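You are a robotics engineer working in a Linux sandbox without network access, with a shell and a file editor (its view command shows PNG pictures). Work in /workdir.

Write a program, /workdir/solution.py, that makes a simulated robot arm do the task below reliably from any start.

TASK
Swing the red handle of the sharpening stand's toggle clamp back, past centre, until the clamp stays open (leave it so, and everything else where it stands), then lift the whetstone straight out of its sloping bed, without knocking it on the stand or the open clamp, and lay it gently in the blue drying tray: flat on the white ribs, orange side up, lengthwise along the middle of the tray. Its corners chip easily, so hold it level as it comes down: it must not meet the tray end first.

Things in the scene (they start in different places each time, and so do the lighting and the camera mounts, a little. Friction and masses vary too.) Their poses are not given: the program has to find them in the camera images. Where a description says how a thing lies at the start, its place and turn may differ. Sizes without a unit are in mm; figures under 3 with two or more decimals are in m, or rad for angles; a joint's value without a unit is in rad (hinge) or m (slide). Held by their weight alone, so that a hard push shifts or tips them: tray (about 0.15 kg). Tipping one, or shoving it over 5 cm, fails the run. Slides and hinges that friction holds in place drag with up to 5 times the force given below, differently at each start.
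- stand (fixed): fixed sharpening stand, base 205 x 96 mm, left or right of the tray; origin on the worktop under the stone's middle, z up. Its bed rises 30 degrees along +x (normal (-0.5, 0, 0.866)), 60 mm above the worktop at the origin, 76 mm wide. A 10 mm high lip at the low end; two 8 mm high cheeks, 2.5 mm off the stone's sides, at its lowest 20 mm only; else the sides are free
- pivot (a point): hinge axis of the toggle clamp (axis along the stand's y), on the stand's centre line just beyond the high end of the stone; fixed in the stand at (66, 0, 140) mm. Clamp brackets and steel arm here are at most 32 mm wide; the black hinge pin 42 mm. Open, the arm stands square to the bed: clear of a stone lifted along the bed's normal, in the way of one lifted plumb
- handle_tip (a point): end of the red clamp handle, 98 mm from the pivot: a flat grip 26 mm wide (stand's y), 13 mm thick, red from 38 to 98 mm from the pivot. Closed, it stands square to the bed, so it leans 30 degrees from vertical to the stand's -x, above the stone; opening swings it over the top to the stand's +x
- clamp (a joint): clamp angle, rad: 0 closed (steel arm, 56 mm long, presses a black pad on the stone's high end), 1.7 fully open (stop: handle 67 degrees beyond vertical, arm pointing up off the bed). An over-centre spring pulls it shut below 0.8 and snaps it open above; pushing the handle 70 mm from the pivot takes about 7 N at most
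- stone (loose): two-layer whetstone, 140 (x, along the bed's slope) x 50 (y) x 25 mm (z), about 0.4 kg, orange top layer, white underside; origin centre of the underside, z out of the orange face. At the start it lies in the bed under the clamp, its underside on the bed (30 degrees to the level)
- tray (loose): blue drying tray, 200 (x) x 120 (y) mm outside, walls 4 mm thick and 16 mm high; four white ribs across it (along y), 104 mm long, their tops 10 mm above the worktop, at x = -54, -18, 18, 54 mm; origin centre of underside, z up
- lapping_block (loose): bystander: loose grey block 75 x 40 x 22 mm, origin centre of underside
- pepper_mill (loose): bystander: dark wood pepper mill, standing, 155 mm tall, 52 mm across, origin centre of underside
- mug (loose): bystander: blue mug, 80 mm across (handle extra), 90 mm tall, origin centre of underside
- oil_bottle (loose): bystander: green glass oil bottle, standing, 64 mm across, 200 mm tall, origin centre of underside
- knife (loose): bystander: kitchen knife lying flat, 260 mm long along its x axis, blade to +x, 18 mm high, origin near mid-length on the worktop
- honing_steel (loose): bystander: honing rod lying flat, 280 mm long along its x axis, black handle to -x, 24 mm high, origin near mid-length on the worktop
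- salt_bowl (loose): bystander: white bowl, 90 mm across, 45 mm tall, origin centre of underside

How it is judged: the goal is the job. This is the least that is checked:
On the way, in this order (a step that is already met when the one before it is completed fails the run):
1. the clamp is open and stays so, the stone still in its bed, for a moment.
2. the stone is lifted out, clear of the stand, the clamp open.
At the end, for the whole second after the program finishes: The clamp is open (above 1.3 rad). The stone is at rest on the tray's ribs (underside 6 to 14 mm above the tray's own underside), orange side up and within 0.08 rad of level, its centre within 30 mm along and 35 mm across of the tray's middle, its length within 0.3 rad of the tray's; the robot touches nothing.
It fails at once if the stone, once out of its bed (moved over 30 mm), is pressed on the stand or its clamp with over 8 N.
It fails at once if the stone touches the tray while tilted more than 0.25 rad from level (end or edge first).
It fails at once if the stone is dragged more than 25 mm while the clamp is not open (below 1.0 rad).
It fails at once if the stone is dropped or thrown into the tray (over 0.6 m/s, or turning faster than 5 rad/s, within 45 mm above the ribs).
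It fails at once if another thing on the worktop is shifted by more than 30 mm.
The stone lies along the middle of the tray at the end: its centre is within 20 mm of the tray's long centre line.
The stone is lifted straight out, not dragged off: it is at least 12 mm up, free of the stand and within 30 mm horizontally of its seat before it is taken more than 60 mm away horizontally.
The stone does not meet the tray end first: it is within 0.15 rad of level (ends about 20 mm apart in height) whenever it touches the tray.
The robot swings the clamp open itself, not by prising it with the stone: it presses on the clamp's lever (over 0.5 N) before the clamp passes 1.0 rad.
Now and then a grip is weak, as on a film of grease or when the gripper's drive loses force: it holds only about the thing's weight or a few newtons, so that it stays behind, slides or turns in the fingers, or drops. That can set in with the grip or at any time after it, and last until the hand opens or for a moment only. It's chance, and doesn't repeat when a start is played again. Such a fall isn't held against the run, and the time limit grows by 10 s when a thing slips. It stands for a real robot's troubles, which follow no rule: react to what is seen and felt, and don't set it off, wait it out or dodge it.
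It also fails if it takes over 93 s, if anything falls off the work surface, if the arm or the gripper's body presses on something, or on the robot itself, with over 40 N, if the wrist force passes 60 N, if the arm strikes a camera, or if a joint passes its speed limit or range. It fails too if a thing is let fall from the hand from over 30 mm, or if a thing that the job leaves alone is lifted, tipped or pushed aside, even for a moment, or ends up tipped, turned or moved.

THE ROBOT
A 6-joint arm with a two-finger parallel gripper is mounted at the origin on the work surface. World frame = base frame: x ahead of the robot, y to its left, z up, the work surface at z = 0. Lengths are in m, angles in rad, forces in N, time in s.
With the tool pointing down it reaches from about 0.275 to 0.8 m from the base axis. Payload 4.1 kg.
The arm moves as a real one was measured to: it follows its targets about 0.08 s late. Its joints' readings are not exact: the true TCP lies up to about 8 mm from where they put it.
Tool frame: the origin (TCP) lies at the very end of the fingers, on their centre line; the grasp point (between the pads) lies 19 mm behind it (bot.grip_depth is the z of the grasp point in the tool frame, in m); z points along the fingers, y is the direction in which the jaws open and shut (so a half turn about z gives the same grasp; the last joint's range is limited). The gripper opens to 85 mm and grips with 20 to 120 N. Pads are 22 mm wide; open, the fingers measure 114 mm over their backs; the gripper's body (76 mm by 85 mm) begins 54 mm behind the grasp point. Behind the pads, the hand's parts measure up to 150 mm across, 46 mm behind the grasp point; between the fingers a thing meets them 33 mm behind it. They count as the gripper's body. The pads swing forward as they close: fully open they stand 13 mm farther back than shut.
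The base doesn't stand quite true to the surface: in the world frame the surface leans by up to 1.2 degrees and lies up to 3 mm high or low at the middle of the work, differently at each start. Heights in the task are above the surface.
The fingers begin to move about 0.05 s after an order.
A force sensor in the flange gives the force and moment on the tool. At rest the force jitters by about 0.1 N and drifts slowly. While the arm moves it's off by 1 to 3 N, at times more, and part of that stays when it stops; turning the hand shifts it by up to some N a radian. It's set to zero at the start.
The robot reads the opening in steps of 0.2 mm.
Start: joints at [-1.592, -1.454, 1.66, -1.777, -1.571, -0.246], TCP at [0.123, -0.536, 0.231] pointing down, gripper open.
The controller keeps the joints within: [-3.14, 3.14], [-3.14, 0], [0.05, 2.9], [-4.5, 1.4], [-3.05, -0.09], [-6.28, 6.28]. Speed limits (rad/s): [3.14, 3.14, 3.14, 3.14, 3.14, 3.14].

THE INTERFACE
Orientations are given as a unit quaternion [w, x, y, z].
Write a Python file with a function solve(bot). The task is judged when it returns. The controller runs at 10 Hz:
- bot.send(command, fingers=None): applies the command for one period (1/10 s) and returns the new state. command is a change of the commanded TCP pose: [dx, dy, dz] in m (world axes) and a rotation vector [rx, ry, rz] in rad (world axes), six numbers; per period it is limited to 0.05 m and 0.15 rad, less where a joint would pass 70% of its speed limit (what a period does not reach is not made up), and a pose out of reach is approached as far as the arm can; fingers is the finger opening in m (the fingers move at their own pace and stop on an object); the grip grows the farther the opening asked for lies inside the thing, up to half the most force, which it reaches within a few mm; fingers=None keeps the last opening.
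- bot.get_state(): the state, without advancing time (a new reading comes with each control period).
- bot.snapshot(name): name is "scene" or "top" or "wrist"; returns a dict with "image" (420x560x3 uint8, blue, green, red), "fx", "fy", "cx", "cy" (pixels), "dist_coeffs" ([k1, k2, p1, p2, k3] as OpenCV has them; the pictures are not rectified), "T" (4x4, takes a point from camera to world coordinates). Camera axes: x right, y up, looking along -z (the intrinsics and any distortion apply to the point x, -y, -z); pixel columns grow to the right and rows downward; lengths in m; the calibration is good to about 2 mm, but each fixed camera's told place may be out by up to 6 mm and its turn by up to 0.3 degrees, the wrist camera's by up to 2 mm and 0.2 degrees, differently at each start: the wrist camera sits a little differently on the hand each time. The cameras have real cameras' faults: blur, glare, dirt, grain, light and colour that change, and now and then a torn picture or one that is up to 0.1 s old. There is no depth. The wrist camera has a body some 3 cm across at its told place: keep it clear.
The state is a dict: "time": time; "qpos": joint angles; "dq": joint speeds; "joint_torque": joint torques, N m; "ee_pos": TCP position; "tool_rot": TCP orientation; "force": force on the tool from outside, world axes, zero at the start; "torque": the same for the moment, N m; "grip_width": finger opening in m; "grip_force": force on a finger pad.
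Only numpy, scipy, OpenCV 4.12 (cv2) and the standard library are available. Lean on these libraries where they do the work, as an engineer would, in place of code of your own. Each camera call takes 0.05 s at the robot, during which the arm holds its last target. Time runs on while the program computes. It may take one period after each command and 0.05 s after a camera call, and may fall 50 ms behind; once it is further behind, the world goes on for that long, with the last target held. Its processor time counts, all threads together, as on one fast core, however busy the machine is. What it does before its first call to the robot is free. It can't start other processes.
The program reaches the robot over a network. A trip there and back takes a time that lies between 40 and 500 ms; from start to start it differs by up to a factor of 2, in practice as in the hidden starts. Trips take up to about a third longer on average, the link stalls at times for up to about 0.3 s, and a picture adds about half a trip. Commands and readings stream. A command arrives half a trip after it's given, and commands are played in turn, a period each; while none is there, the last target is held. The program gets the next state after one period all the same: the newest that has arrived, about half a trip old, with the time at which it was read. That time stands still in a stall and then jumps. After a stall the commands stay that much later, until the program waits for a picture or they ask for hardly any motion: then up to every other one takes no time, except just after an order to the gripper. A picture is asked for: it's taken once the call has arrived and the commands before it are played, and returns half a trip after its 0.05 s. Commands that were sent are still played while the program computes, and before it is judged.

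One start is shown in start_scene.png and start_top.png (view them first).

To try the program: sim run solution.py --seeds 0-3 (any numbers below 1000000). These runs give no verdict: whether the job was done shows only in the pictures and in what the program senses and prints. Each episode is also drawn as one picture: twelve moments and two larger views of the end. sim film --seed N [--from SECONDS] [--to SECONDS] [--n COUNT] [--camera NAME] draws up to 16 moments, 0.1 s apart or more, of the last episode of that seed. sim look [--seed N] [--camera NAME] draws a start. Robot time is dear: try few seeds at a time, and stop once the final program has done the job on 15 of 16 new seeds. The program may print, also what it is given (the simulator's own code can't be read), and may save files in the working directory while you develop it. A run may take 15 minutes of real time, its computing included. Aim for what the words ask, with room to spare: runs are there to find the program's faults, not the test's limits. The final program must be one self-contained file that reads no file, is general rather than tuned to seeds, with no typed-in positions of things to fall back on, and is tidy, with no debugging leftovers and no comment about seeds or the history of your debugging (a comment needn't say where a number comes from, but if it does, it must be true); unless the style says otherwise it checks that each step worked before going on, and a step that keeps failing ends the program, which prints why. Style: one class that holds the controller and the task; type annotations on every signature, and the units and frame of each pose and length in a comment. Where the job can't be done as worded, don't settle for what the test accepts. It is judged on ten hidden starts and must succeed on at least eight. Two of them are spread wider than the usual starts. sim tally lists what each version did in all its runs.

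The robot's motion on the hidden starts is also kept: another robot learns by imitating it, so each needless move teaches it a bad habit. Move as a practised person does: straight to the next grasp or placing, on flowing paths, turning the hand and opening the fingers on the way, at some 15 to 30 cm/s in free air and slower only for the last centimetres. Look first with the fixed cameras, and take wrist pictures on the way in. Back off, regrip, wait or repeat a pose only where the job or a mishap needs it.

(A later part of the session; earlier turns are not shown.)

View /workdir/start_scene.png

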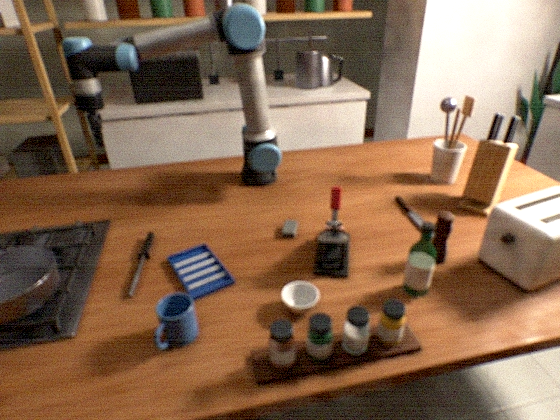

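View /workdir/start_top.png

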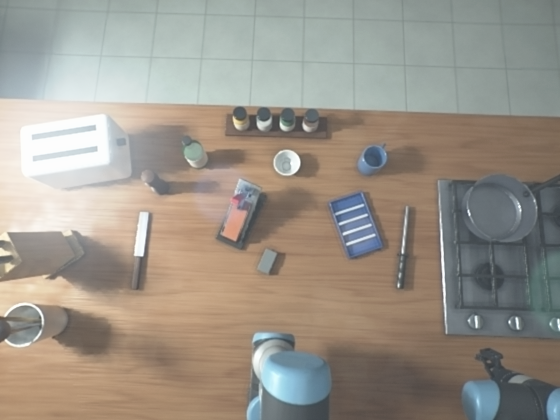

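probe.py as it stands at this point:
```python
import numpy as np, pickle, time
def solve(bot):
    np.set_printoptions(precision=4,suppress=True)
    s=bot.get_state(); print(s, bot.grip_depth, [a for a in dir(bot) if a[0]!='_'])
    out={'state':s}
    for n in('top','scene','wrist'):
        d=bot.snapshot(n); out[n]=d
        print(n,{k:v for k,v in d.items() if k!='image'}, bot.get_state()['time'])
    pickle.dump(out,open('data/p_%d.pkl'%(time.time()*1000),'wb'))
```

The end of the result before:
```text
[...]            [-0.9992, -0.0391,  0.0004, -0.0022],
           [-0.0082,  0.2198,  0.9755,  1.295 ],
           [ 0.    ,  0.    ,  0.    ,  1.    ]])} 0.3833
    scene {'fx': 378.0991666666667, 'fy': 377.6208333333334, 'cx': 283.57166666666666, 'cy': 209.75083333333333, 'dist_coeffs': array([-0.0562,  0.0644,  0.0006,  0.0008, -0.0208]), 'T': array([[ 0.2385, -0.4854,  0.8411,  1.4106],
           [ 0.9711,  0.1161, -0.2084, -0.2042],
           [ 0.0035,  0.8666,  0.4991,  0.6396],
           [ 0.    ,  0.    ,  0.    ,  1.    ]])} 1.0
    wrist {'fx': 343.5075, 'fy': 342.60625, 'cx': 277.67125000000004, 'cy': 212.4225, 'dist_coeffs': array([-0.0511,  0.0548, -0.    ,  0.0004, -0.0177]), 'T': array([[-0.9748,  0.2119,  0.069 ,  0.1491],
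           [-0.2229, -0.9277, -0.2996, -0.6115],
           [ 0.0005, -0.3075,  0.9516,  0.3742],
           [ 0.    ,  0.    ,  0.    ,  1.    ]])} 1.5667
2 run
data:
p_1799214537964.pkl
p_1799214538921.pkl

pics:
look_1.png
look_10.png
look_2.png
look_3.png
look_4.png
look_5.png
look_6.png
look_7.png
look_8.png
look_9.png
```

```bash
cd /workdir; mkdir -p looks; for s in $(seq 0 47); do p=$(sim look --seed $s --camera top | awk '{print $2}'); mv $p looks/top_$s.png; done; python3 -c "
import cv2,numpy as np
ims=[cv2.imread(f'looks/top_{i}.png')[130:320,140:430] for i in range(48)]
cv2.imwrite('m.png',np.vstack([np.hstack(ims[i:i+6]) for i in range(0,48,6)]))
a=cv2.imread('start_top.png')[160:280,190:310];b=cv2.imread('start_scene.png')[170:290,270:390];c=cv2.imread('looks/top_0.png')[205:325,135:255]
cv2.imwrite('z.png',cv2.resize(np.hstack([a,b,c]),None,fx=5,fy=5,interpolation=cv2.INTER_CUBIC))
"; sim tally
```

View /workdir/m.png

View /workdir/z.png

```text
version 1, probe.py: 2 runs, on seeds 0-1; peak wrist force 0 N, highest fall 0 mm, largest shift of a thing to be left alone 0 mm
The program as it stands hasn't run.
```

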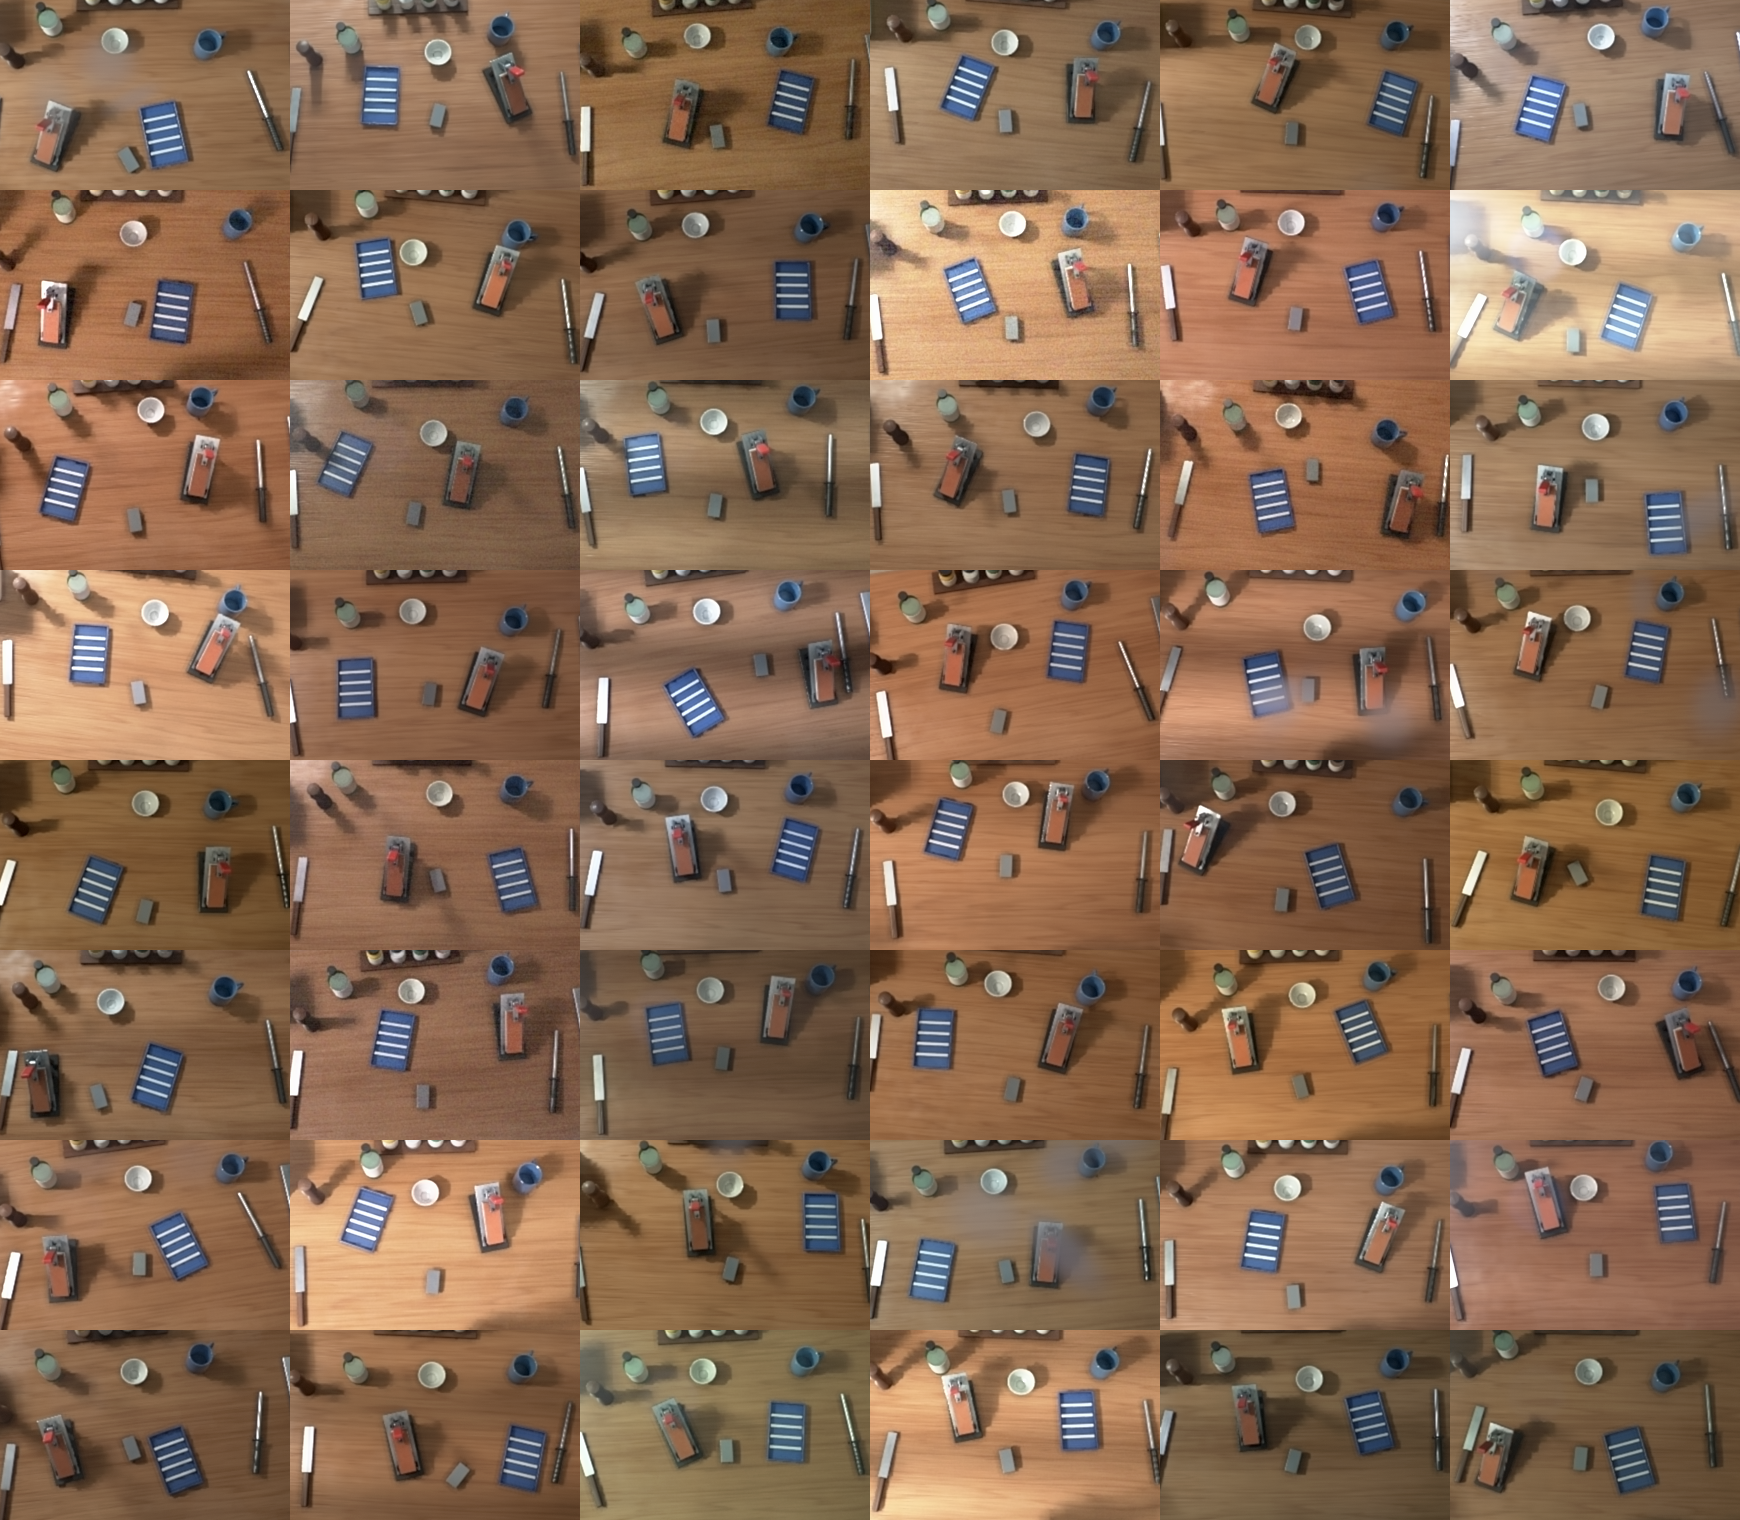

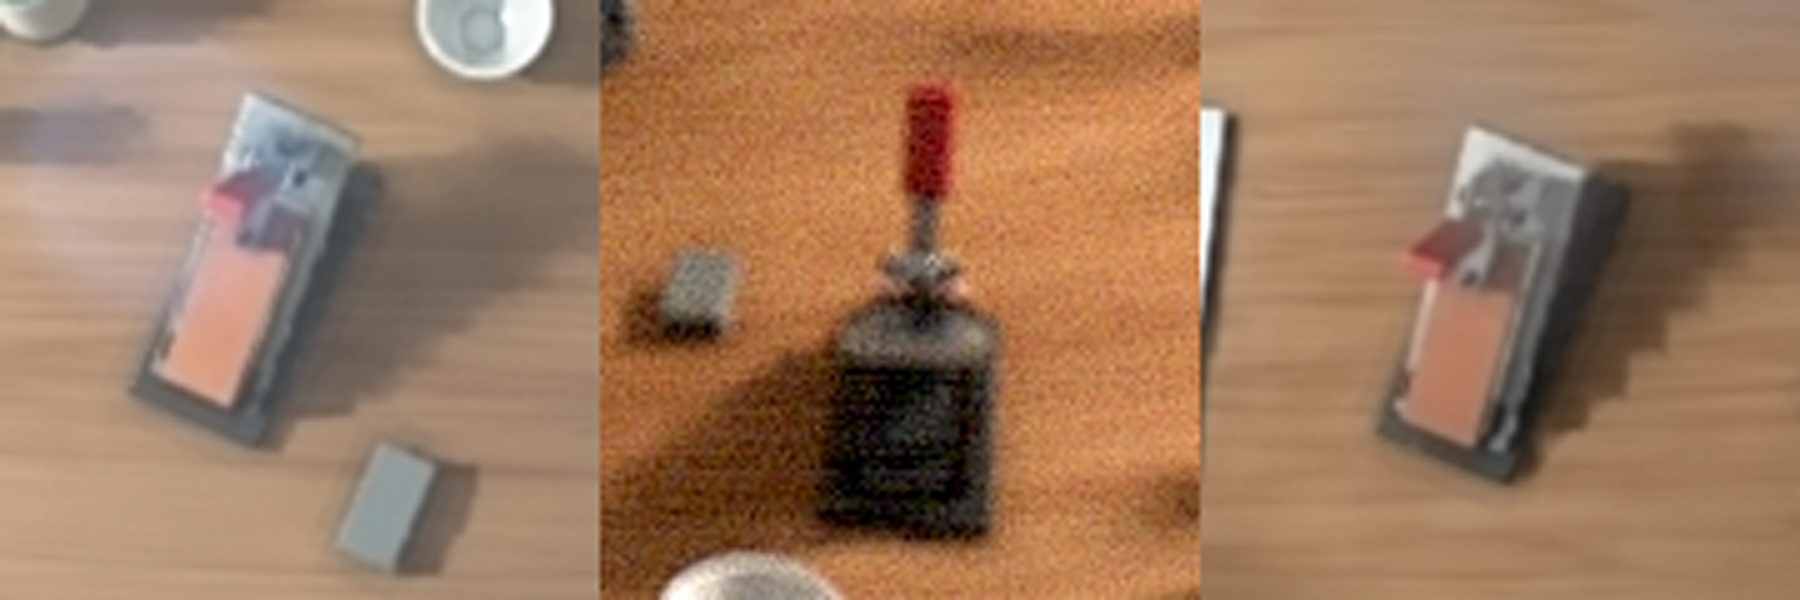

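```bash
cd /workdir; cat > vis.py <<'E'
import cv2, numpy as np
from scipy.spatial.transform import Rotation as Rot
from scipy.optimize import minimize
SLOPE=np.radians(30)
def pose(p=(0,0,0),rv=(0,0,0)):
    T=np.eye(4);T[:3,:3]=Rot.from_rotvec(rv).as_matrix();T[:3,3]=p;return T
def apply(T,P): return np.asarray(P)@T[:3,:3].T+T[:3,3]
BED=pose((0,0,.06),(0,-SLOPE,0))
def project(s,P):
    c=apply(np.linalg.inv(s['T']),P)
    x,y=c[...,0]/-c[...,2],c[...,1]/c[...,2]
    k1,k2,p1,p2,k3=s['dist_coeffs'];r=x*x+y*y;g=1+r*(k1+r*(k2+r*k3))
    return np.stack([s['fx']*(x*g+2*p1*x*y+p2*(r+2*x*x))+s['cx'],s['fy']*(y*g+p1*(r+2*y*y)+2*p2*x*y)+s['cy']],-1)
def sample(img,px):
    return cv2.remap(img,px.astype(np.float32),None,cv2.INTER_LINEAR,borderMode=cv2.BORDER_REPLICATE)
def grid(xs,ys,zs): return np.stack(np.meshgrid(xs,ys,zs,indexing='ij'),-1).reshape(-1,3)
def chroma(s,blur=.8):
    b,g,r=cv2.split(np.log(cv2.GaussianBlur(s['image'].astype(np.float32),(0,0),blur)+25))
    return r-g,r-b,(r+g+b)/3
L=np.linspace
def stand_pattern():
    parts=[(apply(BED,grid(L(-.063,.02,8),L(-.018,.018,4),[.025])),1),
      (apply(BED,grid([.091],[-.007,0,.007],L(.095,.13,4))),1.5),
      (apply(BED,grid(L(-.06,.11,10),[-.034,.034],[0])),-1),
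      (apply(BED,grid([.115,.125],L(-.03,.03,5),[0])),-1),
      (grid([-.088],L(-.04,.04,5),[.008]),-1),
      (grid(L(-.08,.08,7),[-.043,.043],[.008]),-1),
      (grid(L(-.08,.08,6),[-.085,.085],[0]),.5),
      (grid([-.115],L(-.04,.04,4),[0]),.5)]
    return np.vstack([p for p,_ in parts]),np.concatenate([np.full(len(p),v,float) for p,v in parts])
def tray_pattern():
    parts=[(grid([-.054,-.018,.018,.054],L(-.042,.042,5),[.01]),0),
      (grid([-.085,-.072,-.036,0,.036,.072,.085],L(-.048,.048,5),[.005]),-1),
      (grid(L(-.09,.09,7),[-.072,.072],[0]),.7),(grid([-.112,.112],L(-.05,.05,4),[0]),.7)]
    return np.vstack([p for p,_ in parts]),np.concatenate([np.full(len(p),v,float) for p,v in parts])
def scores(s,feat,pat,C):
    P,v=pat; c,sn=np.cos(C[:,2:]),np.sin(C[:,2:])
    W=np.stack([C[:,:1]+c*P[:,0]-sn*P[:,1],C[:,1:2]+sn*P[:,0]+c*P[:,1],np.broadcast_to(P[:,2],(len(C),len(P)))],-1)
    f=sample(feat,project(s,W)); f=f-f.mean(1,keepdims=True); v=v-v.mean()
    return f@v/np.linalg.norm(v)/np.sqrt((f*f).sum(1)+len(v)*.03**2)
def search(s,feat,pat,seeds,yaws):
    best=[]
    for x,y in seeds:
        C=grid(x+L(-.03,.03,7),y+L(-.03,.03,7),yaws)
        c=C[scores(s,feat,pat,C).argmax()]
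        for st in(1,.4):
            C=c+st*grid(L(-.008,.008,5),L(-.008,.008,5),L(-.1,.1,5)); sc=scores(s,feat,pat,C); c=C[sc.argmax()]
        best.append((sc.max(),c))
    return sorted(best,key=lambda b:-b[0])
def find(s,feat,pat,z,yaws,n=4):
    step=.005; xs=np.arange(.15,.95,step); ys=np.arange(-.6,.6,step)
    flat=sample(feat,project(s,grid(xs,ys,[z]).reshape(len(xs),len(ys),3)))
    P,v=pat; v=v-v.mean(); h=28; tot=np.full(flat.shape,-9,np.float32)
    for a in yaws:
        k=np.zeros((2*h+1,2*h+1),np.float32); ij=np.rint(apply(pose(rv=(0,0,a)),P)[:,:2]/step).astype(int)+h
        np.add.at(k,tuple(ij.T),v); tot=np.maximum(tot,cv2.filter2D(flat,-1,k,borderType=cv2.BORDER_REPLICATE))
    seeds=[]
    for _ in range(n):
        i,j=np.unravel_index(tot.argmax(),tot.shape); seeds.append((xs[i],ys[j])); cv2.circle(tot,(int(j),int(i)),10,-9,-1)
    return search(s,feat,pat,seeds,yaws)
E
cat > t1.py <<'E'
from vis import *
import pickle,glob,time
base=pickle.load(open(sorted(glob.glob('data/p_*'))[0],'rb'))['top']
ims=[]
for i in range(48):
    s=dict(base,image=cv2.imread(f'looks/top_{i}.png')); t=time.process_time()
    rg,rb,l=chroma(s)
    a=find(s,rg,stand_pattern(),.07,np.radians(np.arange(-70,71,10)))
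    b=find(s,rb,tray_pattern(),.005,np.radians(np.arange(-90,90,10)),2)
    far=[q[0] for q in a if np.linalg.norm(q[1][:2]-a[0][1][:2])>.03]
    print(i,round(a[0][0],2),a[0][1].round(3),np.round(far[:1],2),round(b[0][0],2),b[0][1].round(3),round(b[1][0],2),round(time.process_time()-t,2))
    im=cv2.resize(s['image'],None,fx=2,fy=2)
    for c,P in((a[0][1],apply(BED,[[-.07,-.025,.025],[.07,-.025,.025],[.07,.025,.025],[-.07,.025,.025]])),(b[0][1],[[-.1,-.06,.016],[.1,-.06,.016],[.1,.06,.016],[-.1,.06,.016]])):
        cv2.polylines(im,[np.rint(project(s,apply(pose((*c[:2],0),(0,0,c[2])),P))*2+.5).astype(np.int32)],True,(0,255,0))
    ims.append(cv2.resize(im[260:640,280:860],None,fx=.55,fy=.55,interpolation=cv2.INTER_AREA))
cv2.imwrite('m.png',np.vstack([np.hstack(ims[i:i+6]) for i in range(0,48,6)]))
E
python3 t1.py
```

View /workdir/m.png

```text
0 0.53 [ 0.414  0.012 -1.142] [0.53] 0.98 [ 0.42  -0.09   0.175] 0.4 0.16
1 0.73 [ 0.547 -0.282  0.434] [0.5] 0.97 [ 0.557  0.15  -0.05 ] 0.39 0.14
2 0.86 [ 0.477  0.109 -0.255] [0.57] 0.96 [ 0.525 -0.253 -0.279] 0.35 0.14
3 0.81 [ 0.539 -0.263 -0.175] [0.57] 0.99 [ 0.583  0.127 -0.379] 0.97 0.14
4 0.85 [ 0.595  0.068 -0.419] [0.59] 0.96 [ 0.518 -0.328 -0.369] 0.56 0.14
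5 0.81 [ 0.484 -0.288 -0.245] [0.51] 0.99 [ 0.516  0.151 -0.299] 0.99 0.14
6 0.73 [ 0.446  0.259 -0.175] [0.52] 0.96 [ 0.46  -0.118 -0.175] 0.95 0.14
7 0.9 [ 0.545 -0.234 -0.349] [0.52] 0.98 [0.615 0.167 0.125] 0.46 0.14
8 0.87 [0.454 0.177 0.299] [0.59] 0.98 [ 0.528 -0.26  -0.03 ] 0.32 0.14
9 0.76 [ 0.537 -0.237  0.105] [0.55] 0.98 [0.54  0.12  0.349] 0.37 0.14
10 0.78 [ 0.577  0.154 -0.275] [0.6] 0.97 [ 0.525 -0.245  0.225] 0.92 0.14
11 0.72 [ 0.478  0.222 -0.554] [0.54] 0.98 [ 0.445 -0.137 -0.369] 0.41 0.13
12 0.87 [ 0.548 -0.214 -0.225] [0.5] 0.97 [ 0.517  0.238 -0.269] 0.44 0.13
13 0.9 [ 0.524 -0.119 -0.225] [0.39] 0.95 [ 0.602  0.272 -0.419] 0.35 0.12
14 0.82 [ 0.567 -0.156  0.125] [0.6] 0.97 [0.598 0.237 0.145] 0.36 0.12
15 0.76 [ 0.553  0.165 -0.209] [0.59] 0.97 [ 0.513 -0.28  -0.175] 0.42 0.12
16 0.7 [ 0.429 -0.348 -0.379] [0.52] 0.96 [0.472 0.08  0.155] 0.41 0.13
17 0.87 [ 0.456  0.12  -0.155] [0.46] 0.95 [ 0.387 -0.262  0.03 ] 0.95 0.11
18 0.9 [ 0.582 -0.258 -0.494] [0.54] 0.98 [ 0.597  0.156 -0.08 ] 0.42 0.13
19 0.9 [ 0.476 -0.181 -0.349] [0.5] 0.96 [0.482 0.234 0.03 ] 0.34 0.11
20 0.73 [ 0.497 -0.342  0.299] [0.55] 0.99 [0.432 0.073 0.504] 0.99 0.1
21 0.83 [ 0.562  0.16  -0.125] [0.58] 0.96 [ 0.595 -0.215 -0.175] 0.45 0.11
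22 0.73 [ 0.475 -0.258 -0.115] [0.49] 0.87 [0.491 0.098 0.195] 0.34 0.11
23 0.8 [ 0.602  0.17  -0.235] [0.48] 0.96 [ 0.595 -0.21  -0.225] 0.39 0.1
24 0.75 [ 0.441 -0.259 -0.105] [0.51] 0.97 [ 0.442  0.134 -0.369] 0.44 0.1
25 0.84 [ 0.483  0.093 -0.125] [0.61] 0.97 [ 0.465 -0.287  0.205] 0.94 0.1
26 0.9 [0.561 0.102 0.105] [0.58] 0.98 [ 0.565 -0.268 -0.319] 0.39 0.11
27 0.87 [ 0.658 -0.177 -0.175] [0.5] 0.96 [ 0.648  0.192 -0.255] 0.39 0.11
28 0.8 [ 0.593  0.309 -0.524] [0.54] 0.96 [ 0.48  -0.113  0.255] 0.42 0.1
29 0.75 [ 0.484  0.182 -0.125] [0.6] 0.96 [ 0.438 -0.255 -0.225] 0.45 0.11
30 0.73 [ 0.416  0.297 -0.105] [0.54] 0.98 [ 0.447 -0.07  -0.329] 0.44 0.1
31 0.78 [ 0.59  -0.288  0.195] [0.48] 0.97 [ 0.573  0.109 -0.175] 0.43 0.11
32 0.92 [ 0.639 -0.214 -0.155] [0.56] 0.97 [0.597 0.163 0.145] 0.94 0.11
33 0.9 [ 0.552 -0.183 -0.319] [0.52] 0.97 [ 0.582  0.242 -0.07 ] 0.43 0.11
34 0.89 [0.553 0.174 0.125] [0.49] 0.95 [ 0.593 -0.223  0.329] 0.33 0.11
35 0.75 [ 0.532 -0.32   0.524] [0.53] 0.97 [0.563 0.112 0.299] 0.38 0.14
36 0.75 [0.428 0.244 0.14 ] [0.53] 0.98 [ 0.515 -0.145  0.419] 0.44 0.13
37 0.76 [ 0.59  -0.226  0.175] [0.49] 0.98 [ 0.612  0.197 -0.349] 0.34 0.12
38 0.91 [0.577 0.051 0.05 ] [0.53] 0.97 [ 0.59 -0.36 -0.05] 0.42 0.14
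39 0.47 [0.435 0.099 1.362] [0.45] 0.96 [ 0.443  0.245 -0.175] 0.91 0.15
40 0.85 [ 0.519 -0.276 -0.399] [0.52] 0.98 [ 0.535  0.108 -0.175] 0.45 0.14
41 0.94 [0.643 0.124 0.245] [0.57] 0.96 [ 0.623 -0.31   0.07 ] 0.44 0.13
42 0.83 [0.457 0.239 0.299] [0.52] 0.98 [ 0.435 -0.13   0.319] 0.41 0.12
43 0.9 [0.461 0.067 0.205] [0.52] 0.98 [ 0.435 -0.32  -0.269] 0.97 0.11
44 0.94 [0.512 0.117 0.399] [0.49] 0.97 [ 0.523 -0.24  -0.105] 0.91 0.1
45 0.92 [0.596 0.137 0.175] [0.5] 0.98 [ 0.562 -0.247  0.   ] 0.95 0.11
46 0.9 [0.561 0.147 0.085] [0.49] 0.98 [ 0.557 -0.25   0.205] 0.89 0.11
47 0.8 [ 0.436  0.291 -0.399] [0.54] 0.97 [ 0.433 -0.143  0.245] 0.92 0.11
```

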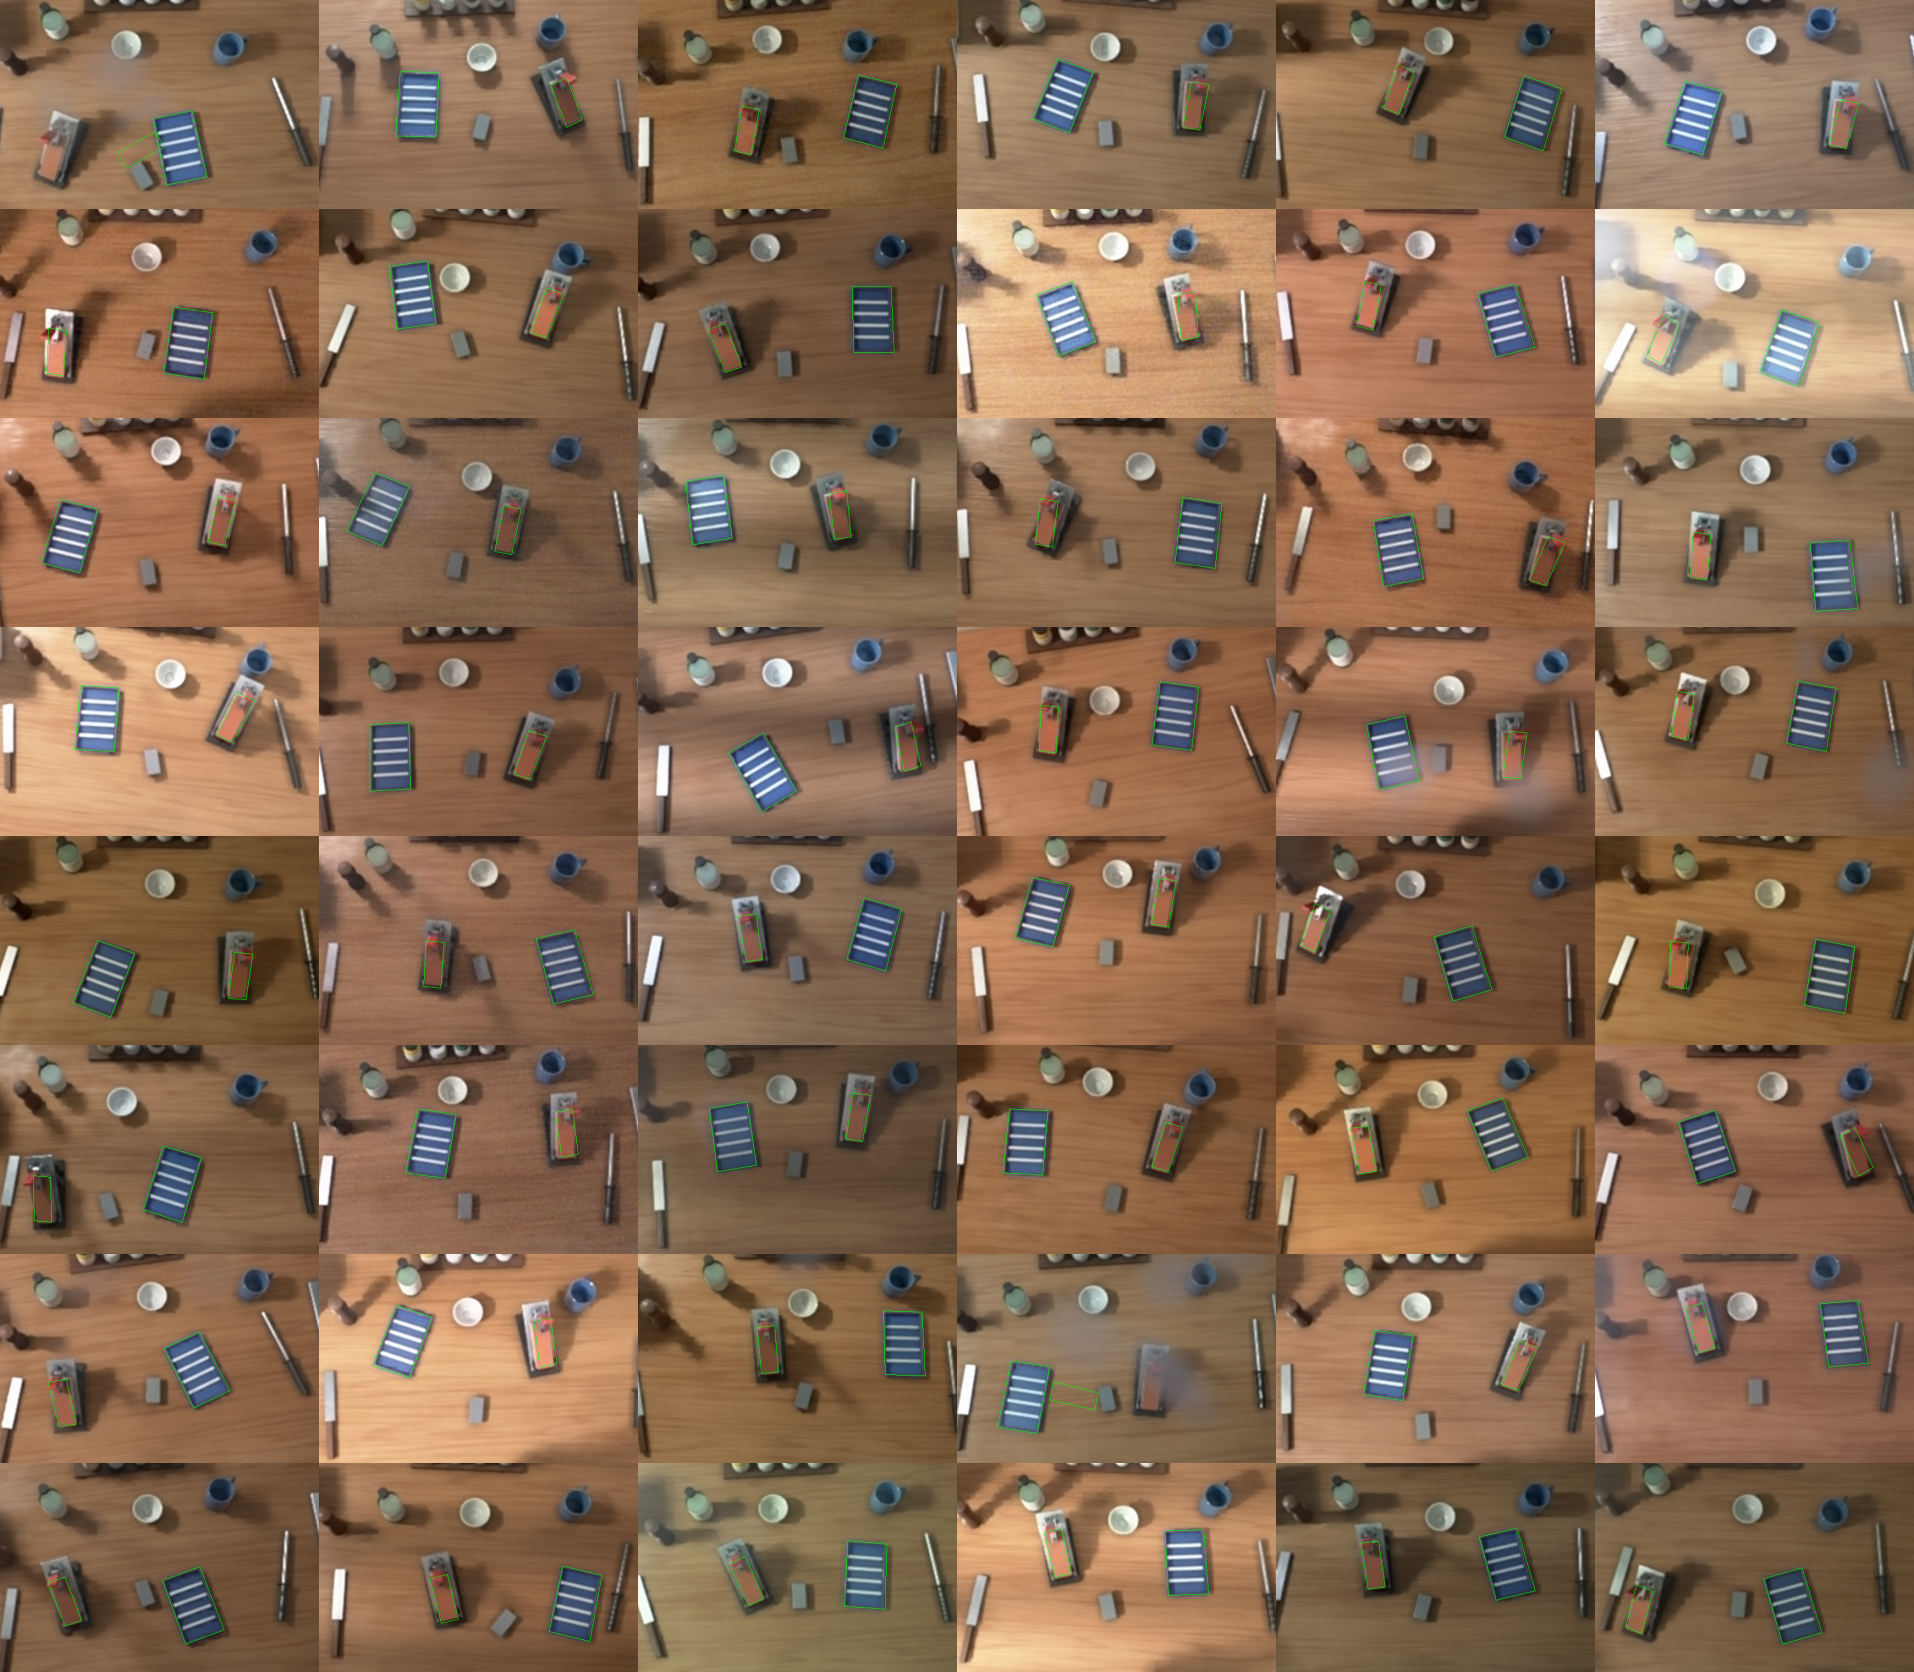

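```bash
cd /workdir; { cat vis.py; cat <<'E'
import pickle,time
def solve(bot):
    np.set_printoptions(precision=4,suppress=True)
    log={'snaps':[],'states':[]}
    def snap(n,tag):
        s=bot.snapshot(n); s['state']=bot.get_state(); s['tag']=tag; log['snaps'].append(s); return s
    st=bot.get_state(); cur=np.eye(4); cur[:3,3]=st['ee_pos']; cur[:3,:3]=Rot.from_quat(st['tool_rot'],scalar_first=True).as_matrix()
    def go(T,dur,f=None):
        nonlocal cur
        A=cur; rv=Rot.from_matrix(T[:3,:3]@A[:3,:3].T).as_rotvec(); n=int(dur*10); p=0
        for k in range(1,n+1):
            t=k/n; q=t**3*(10-15*t+6*t*t)
            s=bot.send(np.r_[(T[:3,3]-A[:3,3])*(q-p),rv*(q-p)],f); p=q
            log['states'].append((s,A[:3,3]+(T[:3,3]-A[:3,3])*q))
        cur=T
    top=snap('top','top'); snap('scene','scene')
    rg,rb,l=chroma(top)
    a=find(top,rg,stand_pattern(),.07,np.radians(np.arange(-40,41,10)),10)[0]
    b=find(top,rb,tray_pattern(),.005,np.radians(np.arange(-90,90,10)),2)[0]
    print(a,b); log['a']=a;log['b']=b
    S=pose((*a[1][:2],0),(0,0,a[1][2]))@BED; Y=pose((*b[1][:2],0),(0,0,b[1][2]))
    D=(np.pi,0,0)
    go(pose((.35,-.25,.33),D),2)
    go(S@pose((.01,0,.17),D),2.5,.01); snap('wrist','v1');snap('wrist','v1b')
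    go(S@pose((.05,0,.17),D),1,.085); snap('wrist','v2')
    go(S@pose((0,0,.09),D),1.2); snap('wrist','v3')
    go(S@pose((0,.1,.15),D)@pose(rv=(0,0,0)),1.5,.05); snap('wrist','v4')
    go(S@pose((0,0,.17),D),1.2)
    go(Y@pose((0,0,.22),D),2.2); snap('wrist','t0')
    go(Y@pose((0,0,.07),D),1.2); snap('wrist','t1')
    for s in log['snaps']: print(s['tag'],s['state']['time'],s['state']['ee_pos'],s['state']['force'],s['state']['qpos'],s['state']['grip_width'])
    pickle.dump(log,open('data/f_%d.pkl'%(time.time()*1000),'wb'))
E
} > probe.py; sim run probe.py --seeds 1-2; python3 -c "
import pickle,glob,cv2,numpy as np
r=[]
for f in sorted(glob.glob('data/f_*')):
    L=pickle.load(open(f,'rb'));im=[s['image'] for s in L['snaps'] if s['tag'] in('v1','v2','v3','v4','t0','t1')]
    r+=[np.hstack(im[:3]),np.hstack(im[3:])]
cv2.imwrite('m.png',np.vstack(r))"
```

View /workdir/m.png

```text
seed 1: ran (19.62 s, 0.11 s of it while the program computed)
  peaks (forces smoothed over 0.04 s; joint_speed as a share of its limit): {'wrist_N': 1.39, 'joint_speed': 0.47}
  printed:
    (np.float64(0.7403431732409185), array([ 0.5426, -0.2684,  0.4436])) (np.float64(0.9765529031791437), array([ 0.5566,  0.169 , -0.07  ]))
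    top 0.3833 [ 0.1226 -0.5361  0.2313] [ 0.0638  0.1388 -0.0893] [-1.5921 -1.4535  1.66   -1.7773 -1.5708 -0.2461] 0.085306
    scene 1.0 [ 0.1226 -0.5361  0.2313] [-0.0173 -0.016   0.3064] [-1.5921 -1.4535  1.66   -1.7773 -1.5708 -0.2461] 0.085306
    v1 6.225 [ 0.4736 -0.3012  0.2122] [-1.7805  5.4058  1.6061] [-1.0692 -1.5271  1.8977 -1.9748 -1.0482 -1.5038] 0.009945
    v1b 6.7667 [ 0.4736 -0.3012  0.2122] [-1.9649  5.2161  1.7209] [-1.0692 -1.5271  1.8977 -1.9748 -1.0482 -1.5038] 0.009945
    v2 8.3583 [ 0.5049 -0.2863  0.2322] [-1.3519  4.8226  1.1871] [-0.9988 -1.5108  1.837  -1.9708 -1.0519 -1.4228] 0.08508500000000001
    v3 10.1917 [ 0.502  -0.2877  0.1379] [-1.278   5.0683  1.4439] [-1.0054 -1.4109  1.9911 -2.221  -1.0515 -1.4304] 0.08508500000000001
    v4 12.2417 [ 0.432  -0.2103  0.1899] [-0.895   4.497   1.4114] [-1.0506 -1.7391  2.1588 -2.0347 -1.0489 -1.4824] 0.049946000000000004
    t0 16.2667 [0.5566 0.169  0.22  ] [0.9069 3.5643 0.264 ] [ 0.0624 -1.3726  1.5946 -1.7928 -1.5708  0.1323] 0.049946000000000004
    t1 18.1583 [0.5566 0.169  0.07  ] [1.21   4.1367 0.5597] [ 0.0623 -1.2307  1.8273 -2.1675 -1.5708  0.1323] 0.049946000000000004
seed 2: ran (18.52 s, 0.08 s of it while the program computed)
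  peaks (forces smoothed over 0.04 s; joint_speed as a share of its limit): {'wrist_N': 2.6, 'joint_speed': 0.37}
  printed:
    (np.float64(0.8620843797532967), array([ 0.486 ,  0.12  , -0.2991])) (np.float64(0.9686462897433167), array([ 0.51  , -0.2526, -0.3491]))
    top 0.3167 [ 0.1226 -0.5361  0.2313] [ 0.0913 -0.1146 -0.0538] [-1.5921 -1.4535  1.66   -1.7773 -1.5708 -0.2461] 0.085306
    scene 0.7417 [ 0.1226 -0.5361  0.2313] [0.069  0.3486 0.11  ] [-1.5921 -1.4535  1.66   -1.7773 -1.5708 -0.2461] 0.085306
    v1 5.9083 [0.413  0.1425 0.2122] [-0.2472  0.7645  0.8635] [ 0.1647 -1.8995  2.3259 -2.4739 -1.7963  0.4087] 0.009945
    v1b 6.3833 [0.413  0.1425 0.2122] [-0.4995  0.6252  0.9398] [ 0.1647 -1.8995  2.3259 -2.4739 -1.7964  0.4087] 0.009945
    v2 7.8083 [0.4462 0.1323 0.2322] [-0.8551  1.1255 -0.2353] [ 0.1186 -1.8502  2.2407 -2.4468 -1.7751  0.367 ] 0.08508500000000001
    v3 9.5 [0.443  0.1333 0.1379] [-0.2827  1.2393  0.7464] [ 0.1227 -1.6974  2.4107 -2.7688 -1.7769  0.3706] 0.08508500000000001
    v4 11.525 [0.4438 0.2377 0.1899] [-0.5816  0.6307  0.353 ] [ 0.4001 -1.6452  2.1823 -2.524  -1.8984  0.6294] 0.049946000000000004
    t0 15.3833 [ 0.51   -0.2526  0.22  ] [-0.2204  1.7449 -0.1291] [-0.6976 -1.4023  1.6303 -1.7988 -1.5708 -0.3485] 0.049946000000000004
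    t1 17.0833 [ 0.51   -0.2526  0.07  ] [-0.1325  1.1201  0.4761] [-0.6976 -1.2567  1.8644 -2.1784 -1.5708 -0.3485] 0.049946000000000004
seed 1 drawn, picture: /workdir/pics/film_4_1.png
seed 2 drawn, picture: /workdir/pics/film_4_2.png
2 run
```

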